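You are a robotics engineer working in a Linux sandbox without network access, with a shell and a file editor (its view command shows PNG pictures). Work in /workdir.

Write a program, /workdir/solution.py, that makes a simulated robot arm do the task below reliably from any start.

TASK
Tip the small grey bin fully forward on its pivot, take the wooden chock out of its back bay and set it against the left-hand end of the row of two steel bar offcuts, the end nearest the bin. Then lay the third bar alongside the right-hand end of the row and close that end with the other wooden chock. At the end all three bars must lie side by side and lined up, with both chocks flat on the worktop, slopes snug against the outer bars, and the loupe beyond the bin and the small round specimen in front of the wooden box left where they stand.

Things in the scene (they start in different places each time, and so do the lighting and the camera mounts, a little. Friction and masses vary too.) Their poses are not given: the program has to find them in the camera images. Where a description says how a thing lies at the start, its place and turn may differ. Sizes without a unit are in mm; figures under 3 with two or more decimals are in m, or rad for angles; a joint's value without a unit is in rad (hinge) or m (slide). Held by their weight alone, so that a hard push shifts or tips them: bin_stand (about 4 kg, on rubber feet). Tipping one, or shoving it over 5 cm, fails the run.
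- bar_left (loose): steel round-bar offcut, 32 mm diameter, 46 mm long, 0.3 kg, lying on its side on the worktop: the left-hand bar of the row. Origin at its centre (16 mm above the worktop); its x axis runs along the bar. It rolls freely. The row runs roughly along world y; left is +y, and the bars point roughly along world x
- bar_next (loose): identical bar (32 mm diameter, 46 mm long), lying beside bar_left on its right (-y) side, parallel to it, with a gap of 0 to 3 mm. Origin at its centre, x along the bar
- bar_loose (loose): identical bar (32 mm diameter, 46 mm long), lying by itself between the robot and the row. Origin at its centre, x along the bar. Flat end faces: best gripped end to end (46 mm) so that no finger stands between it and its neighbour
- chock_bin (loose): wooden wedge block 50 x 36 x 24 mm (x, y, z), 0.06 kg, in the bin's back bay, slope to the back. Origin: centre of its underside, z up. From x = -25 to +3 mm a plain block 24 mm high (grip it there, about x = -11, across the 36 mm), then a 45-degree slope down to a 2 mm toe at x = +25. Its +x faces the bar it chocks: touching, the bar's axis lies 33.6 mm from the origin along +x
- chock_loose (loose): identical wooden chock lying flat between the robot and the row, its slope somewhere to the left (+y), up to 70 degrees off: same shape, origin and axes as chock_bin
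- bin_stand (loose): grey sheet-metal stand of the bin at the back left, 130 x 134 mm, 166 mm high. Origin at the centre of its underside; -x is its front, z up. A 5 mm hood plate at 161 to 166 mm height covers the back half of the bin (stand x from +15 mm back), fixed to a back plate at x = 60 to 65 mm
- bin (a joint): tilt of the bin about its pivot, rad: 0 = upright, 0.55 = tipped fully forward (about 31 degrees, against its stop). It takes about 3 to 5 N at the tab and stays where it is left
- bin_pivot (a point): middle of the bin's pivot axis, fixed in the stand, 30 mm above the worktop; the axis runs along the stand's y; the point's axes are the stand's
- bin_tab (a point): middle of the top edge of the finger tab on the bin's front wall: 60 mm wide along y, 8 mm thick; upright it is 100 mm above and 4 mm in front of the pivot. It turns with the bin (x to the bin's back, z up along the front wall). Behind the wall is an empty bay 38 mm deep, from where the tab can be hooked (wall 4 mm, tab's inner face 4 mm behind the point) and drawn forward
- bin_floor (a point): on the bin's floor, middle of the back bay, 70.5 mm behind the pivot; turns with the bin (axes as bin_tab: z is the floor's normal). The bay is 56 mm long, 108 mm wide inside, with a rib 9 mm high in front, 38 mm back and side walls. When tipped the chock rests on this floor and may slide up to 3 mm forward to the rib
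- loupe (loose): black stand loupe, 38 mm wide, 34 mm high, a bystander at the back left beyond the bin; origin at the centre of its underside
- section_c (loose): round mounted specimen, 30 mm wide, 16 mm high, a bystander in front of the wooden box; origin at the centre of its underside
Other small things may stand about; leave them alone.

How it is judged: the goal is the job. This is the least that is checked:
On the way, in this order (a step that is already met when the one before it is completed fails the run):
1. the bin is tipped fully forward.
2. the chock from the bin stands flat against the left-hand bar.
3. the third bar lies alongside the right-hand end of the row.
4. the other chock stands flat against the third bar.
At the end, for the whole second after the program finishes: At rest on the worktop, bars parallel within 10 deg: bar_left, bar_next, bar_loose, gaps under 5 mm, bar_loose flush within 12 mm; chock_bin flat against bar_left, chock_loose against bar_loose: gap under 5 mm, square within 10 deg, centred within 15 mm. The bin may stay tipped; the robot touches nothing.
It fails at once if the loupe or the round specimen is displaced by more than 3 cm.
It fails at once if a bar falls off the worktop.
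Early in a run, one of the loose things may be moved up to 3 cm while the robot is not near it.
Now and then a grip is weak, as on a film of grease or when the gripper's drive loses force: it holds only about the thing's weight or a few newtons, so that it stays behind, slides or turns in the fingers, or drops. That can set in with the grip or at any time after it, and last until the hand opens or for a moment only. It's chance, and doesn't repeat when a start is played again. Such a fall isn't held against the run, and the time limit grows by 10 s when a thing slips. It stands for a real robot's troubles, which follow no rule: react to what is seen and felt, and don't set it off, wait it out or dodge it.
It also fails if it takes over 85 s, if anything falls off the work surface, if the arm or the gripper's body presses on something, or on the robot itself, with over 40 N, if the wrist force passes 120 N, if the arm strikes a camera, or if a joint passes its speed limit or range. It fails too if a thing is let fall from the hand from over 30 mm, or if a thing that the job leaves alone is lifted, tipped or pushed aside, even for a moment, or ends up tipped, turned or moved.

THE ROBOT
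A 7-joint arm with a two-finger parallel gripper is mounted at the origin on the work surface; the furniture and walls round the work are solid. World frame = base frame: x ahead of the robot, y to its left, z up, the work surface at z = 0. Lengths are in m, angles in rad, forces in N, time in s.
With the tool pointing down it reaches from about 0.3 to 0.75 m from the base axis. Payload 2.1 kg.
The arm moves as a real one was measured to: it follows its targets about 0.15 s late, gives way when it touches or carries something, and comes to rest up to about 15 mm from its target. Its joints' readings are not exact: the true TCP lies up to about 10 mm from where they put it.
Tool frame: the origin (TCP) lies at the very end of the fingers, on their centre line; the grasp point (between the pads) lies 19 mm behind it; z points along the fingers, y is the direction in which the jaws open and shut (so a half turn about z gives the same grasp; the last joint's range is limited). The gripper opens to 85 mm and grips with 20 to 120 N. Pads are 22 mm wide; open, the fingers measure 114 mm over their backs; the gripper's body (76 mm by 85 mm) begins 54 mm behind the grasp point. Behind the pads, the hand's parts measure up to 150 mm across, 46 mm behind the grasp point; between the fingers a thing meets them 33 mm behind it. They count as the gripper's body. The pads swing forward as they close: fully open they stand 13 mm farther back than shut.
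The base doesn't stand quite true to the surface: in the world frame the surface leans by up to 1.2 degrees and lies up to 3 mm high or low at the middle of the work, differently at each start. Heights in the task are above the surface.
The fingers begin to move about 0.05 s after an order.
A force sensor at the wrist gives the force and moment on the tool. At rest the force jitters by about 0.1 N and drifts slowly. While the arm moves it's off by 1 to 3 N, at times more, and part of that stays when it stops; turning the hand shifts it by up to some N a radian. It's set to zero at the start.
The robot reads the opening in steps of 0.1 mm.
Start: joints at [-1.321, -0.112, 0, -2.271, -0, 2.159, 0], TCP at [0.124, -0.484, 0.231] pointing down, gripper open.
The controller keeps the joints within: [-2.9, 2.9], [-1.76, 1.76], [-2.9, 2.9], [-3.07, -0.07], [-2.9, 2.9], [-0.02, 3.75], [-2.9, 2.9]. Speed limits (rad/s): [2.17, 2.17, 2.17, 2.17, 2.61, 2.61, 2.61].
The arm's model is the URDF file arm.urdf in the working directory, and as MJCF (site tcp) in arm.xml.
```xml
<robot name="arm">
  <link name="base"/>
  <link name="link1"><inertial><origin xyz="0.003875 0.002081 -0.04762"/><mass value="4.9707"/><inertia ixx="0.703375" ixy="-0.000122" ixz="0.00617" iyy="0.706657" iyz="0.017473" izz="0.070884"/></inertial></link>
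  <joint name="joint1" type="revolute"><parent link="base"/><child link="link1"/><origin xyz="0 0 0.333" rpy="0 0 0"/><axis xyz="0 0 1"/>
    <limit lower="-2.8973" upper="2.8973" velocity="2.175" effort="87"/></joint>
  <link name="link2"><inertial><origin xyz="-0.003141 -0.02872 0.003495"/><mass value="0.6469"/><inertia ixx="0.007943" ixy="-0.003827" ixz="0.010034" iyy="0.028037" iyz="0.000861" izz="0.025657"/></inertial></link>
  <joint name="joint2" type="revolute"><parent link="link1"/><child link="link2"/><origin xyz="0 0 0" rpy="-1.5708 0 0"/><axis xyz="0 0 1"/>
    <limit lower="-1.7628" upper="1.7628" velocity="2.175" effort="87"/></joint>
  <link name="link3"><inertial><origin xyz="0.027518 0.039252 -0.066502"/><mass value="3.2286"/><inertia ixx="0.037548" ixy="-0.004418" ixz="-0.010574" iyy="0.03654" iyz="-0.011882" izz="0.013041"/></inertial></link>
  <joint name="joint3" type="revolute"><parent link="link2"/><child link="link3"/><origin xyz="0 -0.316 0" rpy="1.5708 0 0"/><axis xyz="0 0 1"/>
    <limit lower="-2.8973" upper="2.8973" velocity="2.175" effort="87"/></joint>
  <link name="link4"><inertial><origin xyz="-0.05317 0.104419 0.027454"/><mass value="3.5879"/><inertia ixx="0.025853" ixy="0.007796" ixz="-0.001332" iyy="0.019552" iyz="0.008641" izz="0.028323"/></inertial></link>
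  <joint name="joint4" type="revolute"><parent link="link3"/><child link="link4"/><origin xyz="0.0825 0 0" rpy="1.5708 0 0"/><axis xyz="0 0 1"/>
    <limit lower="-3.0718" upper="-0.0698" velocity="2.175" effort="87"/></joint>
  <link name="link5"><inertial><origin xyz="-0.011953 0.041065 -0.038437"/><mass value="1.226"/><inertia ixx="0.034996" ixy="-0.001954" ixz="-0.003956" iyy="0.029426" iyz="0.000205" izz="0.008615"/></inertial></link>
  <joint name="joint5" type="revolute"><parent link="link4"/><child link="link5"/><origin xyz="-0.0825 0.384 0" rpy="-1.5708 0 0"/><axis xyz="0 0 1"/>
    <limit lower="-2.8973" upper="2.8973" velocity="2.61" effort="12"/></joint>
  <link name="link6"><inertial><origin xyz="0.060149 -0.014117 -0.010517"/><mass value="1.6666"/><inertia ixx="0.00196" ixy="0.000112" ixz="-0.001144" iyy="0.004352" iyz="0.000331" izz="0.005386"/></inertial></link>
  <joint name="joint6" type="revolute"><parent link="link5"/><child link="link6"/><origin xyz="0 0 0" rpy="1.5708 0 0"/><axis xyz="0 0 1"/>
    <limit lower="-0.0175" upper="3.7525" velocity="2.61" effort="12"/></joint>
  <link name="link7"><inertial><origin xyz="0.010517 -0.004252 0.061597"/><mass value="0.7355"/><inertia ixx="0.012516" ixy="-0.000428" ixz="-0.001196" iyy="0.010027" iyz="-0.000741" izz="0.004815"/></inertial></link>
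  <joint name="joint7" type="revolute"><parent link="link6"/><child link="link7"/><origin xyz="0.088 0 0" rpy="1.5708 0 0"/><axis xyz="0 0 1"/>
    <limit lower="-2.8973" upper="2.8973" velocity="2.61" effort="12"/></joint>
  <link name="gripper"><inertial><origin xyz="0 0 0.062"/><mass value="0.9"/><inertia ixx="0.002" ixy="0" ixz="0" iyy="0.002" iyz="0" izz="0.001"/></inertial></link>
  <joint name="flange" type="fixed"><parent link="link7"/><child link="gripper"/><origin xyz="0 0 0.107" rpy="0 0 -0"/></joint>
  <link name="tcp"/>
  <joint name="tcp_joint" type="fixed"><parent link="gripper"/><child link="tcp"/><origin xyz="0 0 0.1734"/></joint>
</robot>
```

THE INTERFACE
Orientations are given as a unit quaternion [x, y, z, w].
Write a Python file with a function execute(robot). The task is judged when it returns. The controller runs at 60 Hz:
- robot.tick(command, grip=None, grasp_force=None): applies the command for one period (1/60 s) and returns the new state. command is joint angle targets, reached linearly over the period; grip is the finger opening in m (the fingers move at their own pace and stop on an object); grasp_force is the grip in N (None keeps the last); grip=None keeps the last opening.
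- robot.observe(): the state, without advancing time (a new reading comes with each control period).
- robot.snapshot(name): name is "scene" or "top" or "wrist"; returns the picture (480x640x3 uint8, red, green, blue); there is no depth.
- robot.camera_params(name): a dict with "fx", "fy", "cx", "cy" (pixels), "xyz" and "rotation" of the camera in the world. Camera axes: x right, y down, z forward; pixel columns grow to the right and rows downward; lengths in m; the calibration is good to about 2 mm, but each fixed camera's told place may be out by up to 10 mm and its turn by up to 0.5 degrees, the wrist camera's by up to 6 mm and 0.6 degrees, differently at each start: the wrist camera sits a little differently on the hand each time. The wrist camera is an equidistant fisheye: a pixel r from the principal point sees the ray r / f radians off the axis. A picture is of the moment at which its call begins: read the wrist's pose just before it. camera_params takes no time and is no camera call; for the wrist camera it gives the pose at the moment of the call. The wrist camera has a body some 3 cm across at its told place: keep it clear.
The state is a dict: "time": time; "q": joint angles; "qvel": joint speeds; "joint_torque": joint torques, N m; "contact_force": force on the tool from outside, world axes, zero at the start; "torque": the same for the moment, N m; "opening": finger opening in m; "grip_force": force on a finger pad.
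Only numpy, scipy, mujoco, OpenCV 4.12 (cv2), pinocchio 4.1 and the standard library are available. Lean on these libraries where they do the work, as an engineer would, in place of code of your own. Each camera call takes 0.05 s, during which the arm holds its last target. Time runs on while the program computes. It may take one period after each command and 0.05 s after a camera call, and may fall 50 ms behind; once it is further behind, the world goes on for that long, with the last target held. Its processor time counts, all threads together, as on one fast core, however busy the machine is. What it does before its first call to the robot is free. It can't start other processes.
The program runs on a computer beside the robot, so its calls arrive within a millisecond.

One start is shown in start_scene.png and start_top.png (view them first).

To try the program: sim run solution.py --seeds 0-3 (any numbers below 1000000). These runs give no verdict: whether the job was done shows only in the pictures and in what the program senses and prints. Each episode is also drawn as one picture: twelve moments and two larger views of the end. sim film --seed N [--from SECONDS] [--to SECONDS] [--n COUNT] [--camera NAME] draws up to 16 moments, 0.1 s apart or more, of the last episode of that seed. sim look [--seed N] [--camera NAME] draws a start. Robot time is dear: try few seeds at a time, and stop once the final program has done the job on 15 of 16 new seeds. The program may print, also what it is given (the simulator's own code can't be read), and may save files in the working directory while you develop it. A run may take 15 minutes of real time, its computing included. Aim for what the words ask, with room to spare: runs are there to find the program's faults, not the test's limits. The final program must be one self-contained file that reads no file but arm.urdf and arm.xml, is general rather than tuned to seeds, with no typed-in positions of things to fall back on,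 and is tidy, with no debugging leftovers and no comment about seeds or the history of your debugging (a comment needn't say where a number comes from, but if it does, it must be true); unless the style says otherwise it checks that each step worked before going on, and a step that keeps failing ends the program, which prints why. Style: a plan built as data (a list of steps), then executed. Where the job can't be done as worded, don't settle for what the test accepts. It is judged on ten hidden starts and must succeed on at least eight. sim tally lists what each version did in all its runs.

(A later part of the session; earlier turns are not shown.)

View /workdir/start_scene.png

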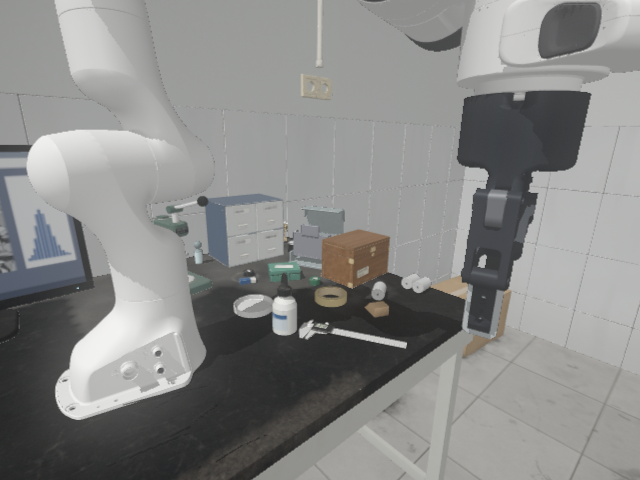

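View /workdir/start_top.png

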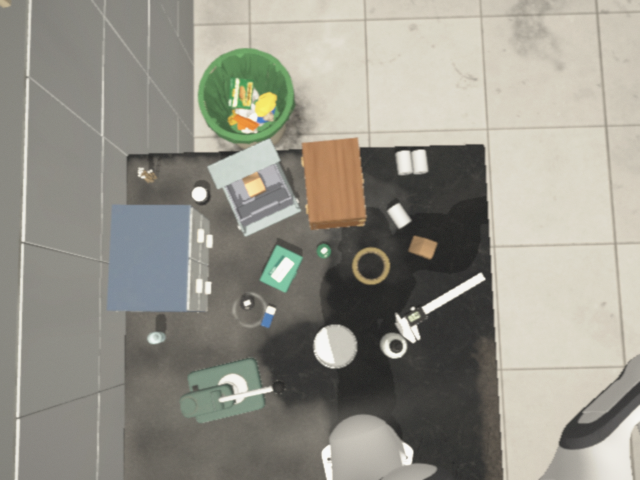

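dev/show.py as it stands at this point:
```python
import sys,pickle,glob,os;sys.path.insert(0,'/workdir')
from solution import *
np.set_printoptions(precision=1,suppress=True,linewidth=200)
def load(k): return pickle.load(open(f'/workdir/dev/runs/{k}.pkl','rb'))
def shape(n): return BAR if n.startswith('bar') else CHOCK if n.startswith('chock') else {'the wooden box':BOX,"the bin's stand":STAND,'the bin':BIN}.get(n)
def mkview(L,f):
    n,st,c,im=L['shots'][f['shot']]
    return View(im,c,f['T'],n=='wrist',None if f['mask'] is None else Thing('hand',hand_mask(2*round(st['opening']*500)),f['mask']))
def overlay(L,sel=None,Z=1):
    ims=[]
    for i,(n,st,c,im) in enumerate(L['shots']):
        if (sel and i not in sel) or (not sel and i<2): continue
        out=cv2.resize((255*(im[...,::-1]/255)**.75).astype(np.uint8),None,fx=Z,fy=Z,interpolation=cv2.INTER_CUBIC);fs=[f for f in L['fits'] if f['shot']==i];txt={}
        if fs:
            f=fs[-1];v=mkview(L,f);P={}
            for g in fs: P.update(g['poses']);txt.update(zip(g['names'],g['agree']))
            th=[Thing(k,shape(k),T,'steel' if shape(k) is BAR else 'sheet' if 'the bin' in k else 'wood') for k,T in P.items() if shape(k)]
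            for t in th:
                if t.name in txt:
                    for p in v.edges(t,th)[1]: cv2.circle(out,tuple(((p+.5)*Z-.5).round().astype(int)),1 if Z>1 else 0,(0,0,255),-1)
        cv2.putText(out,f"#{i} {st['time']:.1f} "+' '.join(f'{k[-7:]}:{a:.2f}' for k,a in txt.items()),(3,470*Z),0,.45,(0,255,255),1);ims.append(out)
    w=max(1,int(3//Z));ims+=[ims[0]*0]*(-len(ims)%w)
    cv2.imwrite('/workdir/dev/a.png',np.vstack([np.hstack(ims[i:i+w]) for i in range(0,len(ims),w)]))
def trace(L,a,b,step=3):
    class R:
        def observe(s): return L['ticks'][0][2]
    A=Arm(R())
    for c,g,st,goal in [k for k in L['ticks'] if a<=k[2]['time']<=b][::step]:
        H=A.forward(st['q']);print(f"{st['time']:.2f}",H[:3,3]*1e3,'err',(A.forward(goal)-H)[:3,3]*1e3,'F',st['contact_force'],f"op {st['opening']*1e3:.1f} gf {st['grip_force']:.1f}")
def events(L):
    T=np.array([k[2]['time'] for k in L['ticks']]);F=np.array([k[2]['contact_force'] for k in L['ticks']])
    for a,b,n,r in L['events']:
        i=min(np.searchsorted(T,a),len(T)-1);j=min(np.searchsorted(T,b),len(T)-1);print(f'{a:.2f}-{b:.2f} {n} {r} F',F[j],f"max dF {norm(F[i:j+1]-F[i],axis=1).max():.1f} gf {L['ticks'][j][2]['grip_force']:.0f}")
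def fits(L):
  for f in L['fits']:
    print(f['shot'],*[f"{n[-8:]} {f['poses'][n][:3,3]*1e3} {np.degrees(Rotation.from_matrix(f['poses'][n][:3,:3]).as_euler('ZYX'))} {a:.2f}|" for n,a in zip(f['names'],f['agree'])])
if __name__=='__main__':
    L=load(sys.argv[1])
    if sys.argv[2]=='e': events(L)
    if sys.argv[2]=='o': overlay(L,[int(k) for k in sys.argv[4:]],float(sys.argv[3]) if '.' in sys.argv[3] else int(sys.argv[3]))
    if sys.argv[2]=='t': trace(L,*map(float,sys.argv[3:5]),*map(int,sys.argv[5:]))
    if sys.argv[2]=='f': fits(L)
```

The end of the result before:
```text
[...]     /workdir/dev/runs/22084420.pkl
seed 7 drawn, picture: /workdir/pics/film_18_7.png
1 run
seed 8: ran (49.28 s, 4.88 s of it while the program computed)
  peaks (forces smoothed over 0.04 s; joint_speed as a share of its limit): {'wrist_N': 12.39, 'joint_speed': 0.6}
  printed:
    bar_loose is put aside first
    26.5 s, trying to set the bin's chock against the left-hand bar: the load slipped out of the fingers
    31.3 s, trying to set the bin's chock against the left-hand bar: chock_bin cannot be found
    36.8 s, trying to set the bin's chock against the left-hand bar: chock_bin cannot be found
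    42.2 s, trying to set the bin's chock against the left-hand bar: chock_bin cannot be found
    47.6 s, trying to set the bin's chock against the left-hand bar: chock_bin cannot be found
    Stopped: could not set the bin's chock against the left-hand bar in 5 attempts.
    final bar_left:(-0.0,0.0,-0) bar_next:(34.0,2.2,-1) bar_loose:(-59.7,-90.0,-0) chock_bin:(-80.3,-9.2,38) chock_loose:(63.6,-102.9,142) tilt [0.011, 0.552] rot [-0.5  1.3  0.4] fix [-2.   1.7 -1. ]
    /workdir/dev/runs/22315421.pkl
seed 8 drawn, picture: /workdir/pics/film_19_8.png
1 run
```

```bash
cd /workdir && cat > dev/shots.py <<'E'
import sys;sys.path.insert(0,'/workdir/dev')
from show import *
ims=[]
for a in sys.argv[1:]:
    k,t,n=a.split(':');L=load(k)
    for i,(nm,st,c,im) in [(i,s) for i,s in enumerate(L['shots']) if s[1]['time']>float(t)][:int(n)]:
        o=im[...,::-1].copy();cv2.putText(o,f"{k} #{i} {st['time']:.1f}",(3,470),0,.5,(0,255,255),1);ims.append(o)
ims+=[ims[0]*0]*(-len(ims)%3)
cv2.imwrite('dev/a.png',np.vstack([np.hstack(ims[i:i+3]) for i in range(0,len(ims),3)]))
E
python3 dev/shots.py 21880249:16:3 22084420:23:3 22315421:26.5:3; python3 dev/show.py 21880249 e | awk -F- '$1>15 && $1<62' | cut -c1-100; python3 dev/show.py 21880249 f | awk '$1>=8 && $1<20' | cut -c1-250|tail -40
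```

View /workdir/dev/a.png

```text
15.82-16.22 follow !the load slipped out of the fingers F [-0.9 -0.5 -0.3] max dF 0.8 gf 0
16.22-16.52 settle  F [-0.9 -0.5 -0.4] max dF 0.3 gf 0
16.52-18.73 follow  F [ 0.4 -0.3  0.3] max dF 3.0 gf 0
18.73-18.88 settle  F [ 0.1 -0.1 -0.1] max dF 0.7 gf 0
18.88-19.61 follow  F [ 0.4 -3.4  1.1] max dF 3.5 gf 0
19.61-19.81 settle  F [0.1 0.3 0.2] max dF 4.0 gf 0
19.81-20.23 settle  F [0.1 0.1 0.3] max dF 0.3 gf 0
20.23-22.56 follow  F [-1.4 -0.4 -0.2] max dF 4.0 gf 0
22.56-22.71 settle  F [-1.7 -0.2 -0.2] max dF 0.6 gf 0
22.71-23.88 follow  F [-1.5 -0.4 -0.5] max dF 1.9 gf 0
23.88-24.02 settle  F [-1.  -0.5 -0.1] max dF 0.8 gf 0
24.02-24.26 grip 0.034932000000000005 F [-3.5 -1.1  3.6] max dF 5.4 gf 52
24.26-25.12 follow  F [-1.4 -0.4  0.4] max dF 6.8 gf 54
25.12-28.25 follow  F [-0.1  0.1 -1.4] max dF 5.7 gf 54
28.25-28.60 settle  F [ 0.1 -0.1 -0.9] max dF 1.5 gf 54
28.60-29.78 follow  F [ 0.  -0.3 -0.6] max dF 4.1 gf 54
29.78-30.72 follow  F [ 0.1  0.2 -1.3] max dF 2.2 gf 54
30.72-30.87 settle  F [-0.   0.1  0.3] max dF 1.6 gf 54
30.87-32.08 touch True F [0.  0.  1.4] max dF 5.3 gf 54
32.08-32.23 settle  F [-2.1  0.   5.6] max dF 5.4 gf 55
32.23-34.23 follow  F [0.2 0.5 1.6] max dF 6.2 gf 54
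34.23-34.42 settle  F [0.2 0.5 1.5] max dF 0.3 gf 54
34.42-34.67 grip 0.049984 F [0.2 0.2 0.4] max dF 1.4 gf 0
34.67-35.22 follow  F [0.5 0.6 1.8] max dF 2.2 gf 0
35.22-36.02 follow  F [0.4 0.3 0.2] max dF 4.6 gf 0
36.02-36.17 settle  F [-0.2  0.2  0.3] max dF 1.2 gf 0
36.17-36.52 settle  F [ 0.  -0.1  0. ] max dF 0.8 gf 0
36.52-36.68 grip 0.049984 F [-0.  -0.  -0.1] max dF 0.5 gf 0
36.68-37.28 follow  F [-0.1  1.5 -0.6] max dF 3.0 gf 0
37.28-37.43 settle  F [ 0.4 -0.8 -0.1] max dF 2.4 gf 0
37.43-38.45 follow  F [-0.2 -0.1 -0.3] max dF 2.3 gf 0
38.45-38.60 settle  F [0.2 0.2 0.2] max dF 0.9 gf 0
38.60-38.83 grip 0.034932000000000005 F [ 1.1 -0.2  0.4] max dF 8.5 gf 51
38.83-39.68 follow  F [-0.6 -0.1  0.4] max dF 9.9 gf 51
39.68-40.62 follow  F [ 0.4 -0.3 -0.3] max dF 3.1 gf 51
40.62-40.77 settle  F [ 0.1 -0.  -0.8] max dF 0.8 gf 51
40.77-41.73 follow  F [ 0.4  0.9 -0.4] max dF 2.9 gf 51
41.73-42.67 follow  F [ 0.5 -0.1 -1.1] max dF 2.1 gf 51
42.67-42.82 settle  F [ 0.5 -0.1 -0.7] max dF 1.0 gf 51
42.82-43.68 touch True F [ 0.2  0.1 -0.1] max dF 4.7 gf 51
43.68-43.83 settle  F [ 0.6  0.3 -0.5] max dF 1.0 gf 51
43.83-45.83 follow  F [ 0.1  0.1 -0.5] max dF 1.1 gf 51
45.83-45.98 settle  F [ 0.1  0.4 -0.7] max dF 0.3 gf 51
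45.98-46.23 grip 0.049984 F [0.2 0.  0. ] max dF 0.9 gf 0
46.23-46.82 follow  F [ 0.1 -0.3  1.2] max dF 1.9 gf 0
46.82-47.42 follow  F [ 0.2 -1.6  0.8] max dF 4.2 gf 0
47.42-47.72 settle  F [ 0.2 -0.4  0. ] max dF 3.1 gf 0
47.72-48.73 follow  F [-1.2 -0.   0.3] max dF 5.3 gf 0
48.73-49.01 settle  F [ 0.1 -0.1 -0.4] max dF 1.7 gf 0
49.01-50.02 follow  F [ 0.4  0.  -0.8] max dF 2.0 gf 0
50.02-50.17 settle  F [-0.1  0.3  0.1] max dF 1.2 gf 0
50.17-50.41 grip 0.045156 F [-1.5  1.2  6.1] max dF 8.4 gf 54
50.41-51.11 follow !the load slipped out of the fingers F [-0.5  0.9 -0.3] max dF 9.9 gf 0
51.11-51.41 settle  F [ 0.1  0.1 -0.2] max dF 1.3 gf 0
51.41-52.04 follow  F [-1.1  0.4  2.1] max dF 4.3 gf 0
52.04-52.19 settle  F [ 0.6  0.2 -0.7] max dF 3.4 gf 0
52.19-52.67 settle  F [ 0.1 -0.1 -0. ] max dF 1.0 gf 0
52.67-53.79 follow  F [ 0.3  0.6 -0.1] max dF 4.1 gf 0
53.79-54.14 settle  F [0.3 0.3 0.2] max dF 1.3 gf 0
54.14-55.16 follow  F [ 0.   0.  -0.5] max dF 2.2 gf 0
55.16-55.31 settle  F [0.1 0.1 0. ] max dF 1.1 gf 0
55.31-55.54 grip 0.034932000000000005 F [ 0.   0.3 -0.7] max dF 9.2 gf 51
55.54-56.39 follow  F [0.3 0.5 1. ] max dF 9.9 gf 51
56.39-57.33 follow  F [ 0.2 -0.3 -0.5] max dF 3.9 gf 51
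57.33-57.48 settle  F [ 0.   0.2 -0.9] max dF 1.0 gf 51
57.48-58.50 follow  F [-0.1  0.9 -0.6] max dF 3.0 gf 51
58.50-59.43 follow  F [ 0.   0.4 -1. ] max dF 2.4 gf 51
59.43-59.58 settle  F [-0.1  0.4 -0.8] max dF 1.1 gf 51
59.58-60.45 touch True F [ 0.   0.2 -0.2] max dF 8.5 gf 51
60.45-60.60 settle  F [ 0.4 -0.  -0.7] max dF 1.0 gf 51
60.60-62.60 follow  F [-0.1  0.2 -0.8] max dF 2.1 gf 51
8 hock_bin [528.7 222.2  68.7] [ 24.1 -30.8   0.4] 0.20|
8 hock_bin [526.1 228.6  68.7] [ 24.  -30.8   0.5] 1.00|
9 hock_bin [496.7 210.6  49.5] [ 18.6 -30.    3.1] 0.75|
9 hock_bin [490.8 200.5  73.7] [-155.2  -59.9   85.5] 0.47|
9 hock_bin [484.1 205.4  69.5] [-163.    29.9  176.1] 0.53|
9 hock_bin [492.7 215.9  70. ] [-22.3 -21.6 111.6] 0.42|
9 hock_bin [494.4 201.7  67.5] [ 11.4 -29.4 -83.3] 0.32|
10 hock_bin [496.7 210.4  49.5] [ 20.9 -30.1   2. ] 0.83|
10 hock_bin [484.  207.4  71.4] [-155.2  -59.9   -0.6] 0.44|
10 hock_bin [489.5 207.9  73.5] [  23.6  -30.1 -179.4] 0.74|
10 hock_bin [494.4 213.5  70.2] [-20.  -22.4 110.7] 0.44|
10 hock_bin [495.2 199.4  67.5] [  9.7 -29.3 -82.5] 0.44|
11 ck_loose [436.8 -39.6  -0.3] [99.9 -0.5  0.7] 1.00|
12 hock_bin [494.8 209.9  51.3] [ 24.6 -30.1   0.1] 0.74|
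12 hock_bin [490.6 207.9  49.6] [ 24.7 -30.1   0.1] 0.60|
12 hock_bin [494.4 209.7  52. ] [ 24.9 -30.1  -0.1] 0.78|
13 hock_bin [ 609.8 -193.3   52.6] [-82.3 -26.6  -1. ] 0.57|
13 hock_bin [ 609.6 -193.    52.4] [-82.1 -36.2  -1.1] 1.00|
13 bar_left [ 599.5 -108.5    1.4] [-83.2   0.4  -0.7] 0.98| bar_next [ 601.  -142.9    1.2] [-83.2   0.4  -0.7] 0.98|
13 ar_loose [ 470.7 -242.1    3.5] [-88.6   0.4  -0.8] 0.18|
13 ar_loose [ 455.8 -246.2    3.9] [-86.6   0.4  -0.8] 0.57|
13 ar_loose [ 452.7 -247.6    2.1] [-85.8   0.4  -0.7] 1.00|
13 ck_loose [433.8 -39.8  -1.1] [100.3  -0.5   0.7] 1.00|
14 hock_bin [594.  -63.5   0.6] [-83.1   0.4  -0.7] 1.00|
15 bar_left [ 599.7 -113.3    1.1] [-83.8   0.4  -0.7] 1.00| bar_next [ 601.  -146.4    0.9] [-83.9   0.4  -0.7] 0.98| hock_bin [595.7 -76.1   1.4] [-83.7   0.4  -0.7] 0.21|
15 bar_left [ 599.7 -113.2    1.5] [-83.8   0.4  -0.7] 0.98| bar_next [ 601.  -146.3    1.3] [-84.    0.4  -0.7] 0.96| hock_bin [600.4 -75.7   1.7] [-83.6   0.4  -0.7] 0.98|
15 ck_loose [434.4 -40.8  -0.4] [101.   -0.5   0.7] 1.00|
16 hock_bin [600.  -75.6   0.6] [-83.5   0.4  -0.7] 1.00|
17 hock_bin [ 608.5 -191.2   43.2] [-83.9   0.9  -0.7] 0.98|
17 bar_left [ 600.  -113.1    0.8] [-83.7   0.4  -0.7] 0.98| bar_next [ 601.5 -146.5    0.6] [-83.6   0.4  -0.7] 1.00|
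17 ar_loose [ 452.5 -248.     1.6] [-86.1   0.4  -0.8] 1.00|
17 ck_loose [433.3 -39.7  -1.4] [100.5  -0.5   0.7] 1.00|
18 hock_bin [595.1 -67.8   0.3] [-83.6   0.4  -0.7] 1.00|
19 bar_left [ 600.1 -115.2    1.5] [-83.8   0.4  -0.7] 1.00| bar_next [ 601.3 -148.2    1.3] [-83.8   0.4  -0.7] 1.00| hock_bin [597.1 -80.4   1.7] [-83.8   0.4  -0.7] 0.91|
19 ar_loose [ 452.9 -247.2    1.7] [-85.8   0.4  -0.7] 1.00|
19 ck_loose [434.3 -40.6  -0.7] [101.   -0.5   0.7] 1.00|
```

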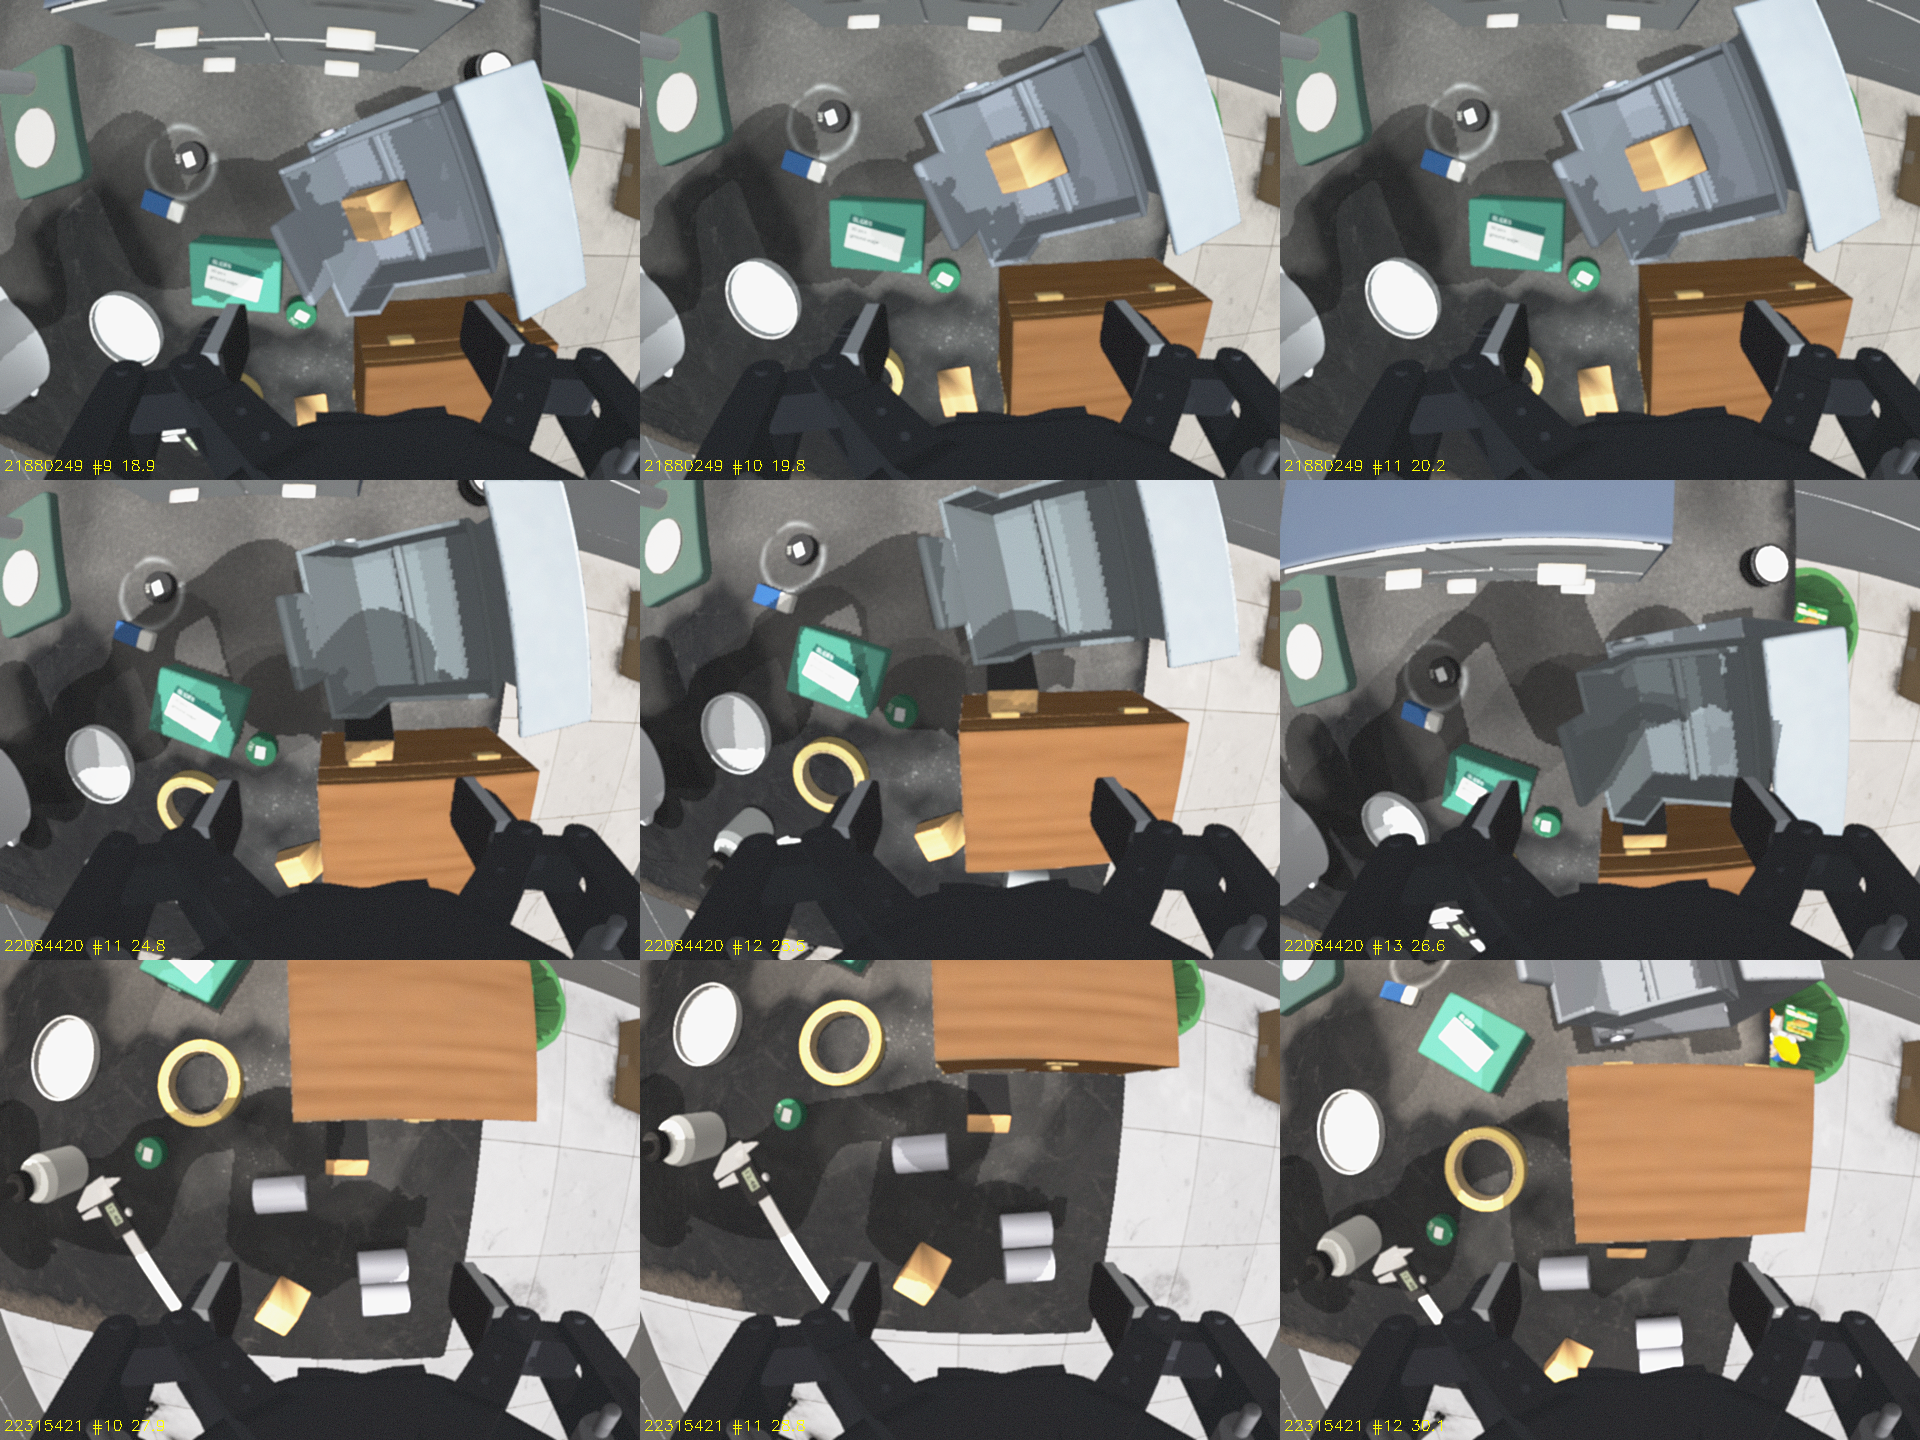

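```bash
cd /workdir && python3 dev/show.py 21880249 f | awk '$1>=19 && $1<32' | cut -c1-250| uniq -w 12 ;python3 dev/show.py 21880249 t 43.8 47 8;  python3 dev/show.py 21880249 t 50.1 51.1 3; python3 dev/show.py 21880249 o 1 15 19 22 25 26 27
```

View /workdir/dev/a.png

```text
19 bar_left [ 600.1 -115.2    1.5] [-83.8   0.4  -0.7] 1.00| bar_next [ 601.3 -148.2    1.3] [-83.8   0.4  -0.7] 1.00| hock_bin [597.1 -80.4   1.7] [-83.8   0.4  -0.7] 0.91|
19 ar_loose [ 452.9 -247.2    1.7] [-85.8   0.4  -0.7] 1.00|
19 ck_loose [434.3 -40.6  -0.7] [101.   -0.5   0.7] 1.00|
20 ar_loose [ 454.  -249.5    1.9] [-86.6   0.4  -0.8] 0.98|
21 ar_loose [ 298.8 -366.7    3.5] [-55.6   0.7  -0.5] 0.00|
22 bar_left [ 602.1 -117.4    1. ] [-83.1   0.4  -0.7] 0.98|
22 bar_next [ 602.9 -150.4    1.5] [-83.3   0.4  -0.7] 1.00|
23 hock_bin [596.6 -80.6   0.2] [-83.8   0.4  -0.7] 1.00|
24 hock_bin [ 611.7 -194.4   43.2] [-83.3   0.8  -0.6] 0.98|
24 bar_left [ 600.3 -115.3    0.8] [-83.6   0.4  -0.7] 1.00| bar_next [ 601.7 -148.8    0.6] [-83.5   0.4  -0.7] 0.98|
24 ar_loose [ 454.2 -249.4    1.6] [-86.5   0.4  -0.8] 0.97|
24 ck_loose [433.3 -39.5  -1.2] [100.6  -0.5   0.7] 1.00|
25 hock_bin [595.3 -70.1   0.3] [-83.6   0.5  -0.7] 1.00|
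26 bar_left [ 600.3 -117.6    1.2] [-83.8   0.4  -0.7] 0.90| bar_next [ 601.5 -150.     1. ] [-83.7   0.4  -0.7] 0.89| hock_bin [597.4 -82.8   1.5] [-83.8   0.4  -0.7] 0.85|
26 ar_loose [ 454.8 -248.5    1.8] [-85.8   0.4  -0.7] 1.00|
26 ck_loose [434.3 -40.7  -0.7] [100.9  -0.5   0.7] 1.00|
27 ar_loose [ 455.9 -251.     2. ] [-86.6   0.4  -0.8] 1.00|
28 ar_loose [ 604.5 -189.3   42.4] [-83.7   0.3  -0.8] 0.97|
28 bar_left [ 600.7 -118.     1.3] [-83.7   0.4  -0.7] 1.00| bar_next [ 602.  -150.2    1.1] [-83.4   0.4  -0.7] 0.96|
28 ck_loose [433.4 -39.5  -1.3] [100.6  -0.5   0.7] 1.00|
29 ar_loose [ 606.8 -188.4    0.4] [-83.5   0.3  -0.7] 1.00|
29 bar_left [ 600.6 -118.1    1. ] [-83.5   0.4  -0.7] 0.96| bar_next [ 602.  -150.3    0.7] [-83.3   0.4  -0.7] 0.95|
30 bar_left [ 600.2 -115.8    1.4] [-83.8   0.4  -0.7] 0.95| bar_next [ 601.5 -147.8    1.2] [-84.3   0.4  -0.7] 0.98| hock_bin [597.4 -81.8   1.7] [-83.5   0.4  -0.7] 1.00| ar_loose [ 605.2 -179.8    1. ] [-83.4   0.4  -0.7] 0.91|
30 ck_loose [434.  -40.2  -1.1] [100.4  -0.5   0.7] 1.00|
31 ck_loose [433.4 -37.9  -1.3] [98.8 -0.5  0.7] 0.09|
43.80 [594.6 -59.8   5.6] err [-0.3  0.  -0.3] F [-0.1  0.3 -1. ] op 34.9 gf 51.2
43.98 [594.5 -59.7   5.4] err [-0.2  0.  -0.2] F [ 0.1  0.  -0.4] op 34.9 gf 51.2
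44.12 [594.5 -59.7   5.4] err [-0.2 -0.2 -0.2] F [ 0.2  0.2 -0.7] op 34.9 gf 51.2
44.25 [594.5 -59.8   5.4] err [-0.1 -0.6 -0.2] F [ 0.1  0.2 -0.7] op 34.9 gf 51.2
44.38 [594.5 -60.1   5.4] err [ 0.  -1.1 -0.2] F [ 0.1  0.1 -0.7] op 34.9 gf 51.2
44.52 [594.4 -61.1   5.4] err [ 0.3 -1.3 -0.2] F [-0.2  0.2 -0.9] op 34.9 gf 51.2
44.65 [594.4 -62.8   5.5] err [ 0.5 -1.1 -0.2] F [ 0.3  0.6 -0.8] op 34.9 gf 51.2
44.78 [594.8 -64.4   5.6] err [ 0.2 -1.2 -0.4] F [ 0.5 -0.1 -0.7] op 34.9 gf 51.2
44.92 [595.3 -65.9   5.4] err [-0.1 -1.4 -0.1] F [-0.3  0.3 -1. ] op 34.9 gf 51.2
45.05 [595.6 -67.7   5.4] err [-0.2 -1.2 -0.1] F [ 0.2 -0.2 -0.7] op 34.9 gf 51.3
45.18 [595.7 -69.7   5.6] err [-0.1 -0.8 -0.2] F [-0.   0.1 -0.5] op 34.9 gf 51.3
45.32 [595.9 -71.    5.5] err [-0.1 -0.7 -0.1] F [ 0.1 -0.1 -0.5] op 34.9 gf 51.3
45.45 [596.1 -71.6   5.3] err [-0.3 -0.9  0. ] F [ 0.4  0.4 -0.8] op 34.9 gf 51.3
45.58 [596.  -72.3   5.4] err [-0.1 -0.7 -0. ] F [-0.   0.3 -0.5] op 34.9 gf 51.3
45.72 [596.  -73.    5.4] err [-0.  -0.3 -0. ] F [ 0.1  0.2 -0.3] op 34.9 gf 51.3
45.85 [596.  -73.    5.4] err [-0.1 -0.2 -0.1] F [ 0.2  0.1 -0.7] op 34.9 gf 51.3
45.98 [596.  -73.    5.5] err [-0.  -0.2 -0.1] F [ 0.1  0.4 -0.7] op 34.9 gf 51.3
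46.12 [596.1 -73.1   5.5] err [-0.1 -0.2 -0.2] F [ 0.   0.3 -0.2] op 45.7 gf 0.0
46.25 [596.4 -73.1   5.7] err [-0.4 -0.1 -0.4] F [0.1 0.2 0.1] op 50.0 gf 0.0
46.38 [596.1 -73.1   5.8] err [-0.1 -0.2  3.9] F [-0.2 -0.1 -0.5] op 50.0 gf 0.0
46.52 [596.  -73.1  12.7] err [ 0.2 -0.2 11.2] F [-0.  -1.  -1.6] op 50.0 gf 0.0
46.65 [597.2 -73.3  29.7] err [-0.8 -0.1  8.7] F [-0.7 -0.1  0.2] op 50.0 gf 0.0
46.78 [597.5 -73.4  42.5] err [-1. -0.  1.] F [ 0.  -0.5  0.9] op 50.0 gf 0.0
46.92 [596.8 -73.5  43.3] err [-0.  -2.8  1.2] F [ 0.1  0.3 -1.3] op 50.0 gf 0.0
50.11 [ 454.2 -249.1    4.7] err [-0.2 -0.4 -0.6] F [-0.2  0.2 -0. ] op 60.1 gf 0.0
50.16 [ 454.2 -249.1    4.7] err [-0.2 -0.4 -0.6] F [ 0.2 -0.   0.2] op 60.1 gf 0.0
50.21 [ 454.2 -249.1    4.7] err [-0.1 -0.4 -0.6] F [-0.1  0.1 -0.1] op 60.1 gf 0.0
50.26 [ 454.2 -249.1    4.7] err [-0.2 -0.4 -0.6] F [-0.   0.1 -0.1] op 56.5 gf 0.0
50.31 [ 454.2 -249.2    4.7] err [-0.1 -0.4 -0.6] F [ 0.1 -0.1  0. ] op 49.3 gf 0.0
50.36 [ 454.4 -249.3    5. ] err [-0.4 -0.2 -1. ] F [ 2.3 -1.5 -1.5] op 45.2 gf 52.3
50.41 [ 454.4 -249.3    4.8] err [-0.4 -0.3 -0.8] F [-1.5  1.2  6.1] op 45.2 gf 53.7
50.46 [ 454.4 -249.3    4.8] err [-0.4 -0.2 -0.6] F [-0.6  0.5  2.2] op 45.2 gf 53.0
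50.51 [ 454.5 -249.3    4.9] err [-0.4 -0.2  0.6] F [0.1 0.3 0.4] op 45.2 gf 52.7
50.56 [ 454.7 -249.4    5.3] err [-0.6 -0.1  3.1] F [ 0.2  0.6 -3.6] op 45.2 gf 52.1
50.61 [ 455.1 -249.7    6.4] err [-1.   0.1  6.3] F [-0.8 -0.5 -2.3] op 45.7 gf 14.5
50.66 [ 455.7 -250.     9.3] err [-1.4  0.4  9.2] F [-1.  -0.7 -2.9] op 45.9 gf 11.6
50.71 [ 456.1 -250.2   14.1] err [-1.7  0.6 10.8] F [-1.  -0.8 -1.1] op 45.7 gf 9.9
50.76 [ 456.4 -250.3   20.6] err [-1.9  0.6 10.9] F [-0.7 -0.3 -1.9] op 45.7 gf 7.9
50.81 [ 456.4 -250.4   27.9] err [-1.9  0.7  9.6] F [-0.2 -0.1 -1.9] op 45.7 gf 5.0
50.86 [ 456.5 -250.5   35.2] err [-1.9  0.7  7. ] F [-0.  -1.   0.3] op 42.5 gf 0.0
50.91 [ 456.7 -250.6   41.7] err [-2.1  0.8  3.6] F [-0.5 -0.   1.5] op 34.6 gf 0.0
50.96 [ 456.6 -250.6   46.4] err [-2.   0.8  0.3] F [-0.5 -0.   2.1] op 26.7 gf 0.0
51.01 [ 456.3 -250.3   48.7] err [-1.6  0.5 -1.6] F [0.4 0.4 1.3] op 18.7 gf 0.0
51.06 [ 455.7 -250.1   48.9] err [-1.1  0.3 -1.7] F [0.1 0.4 0.9] op 10.7 gf 0.0
```

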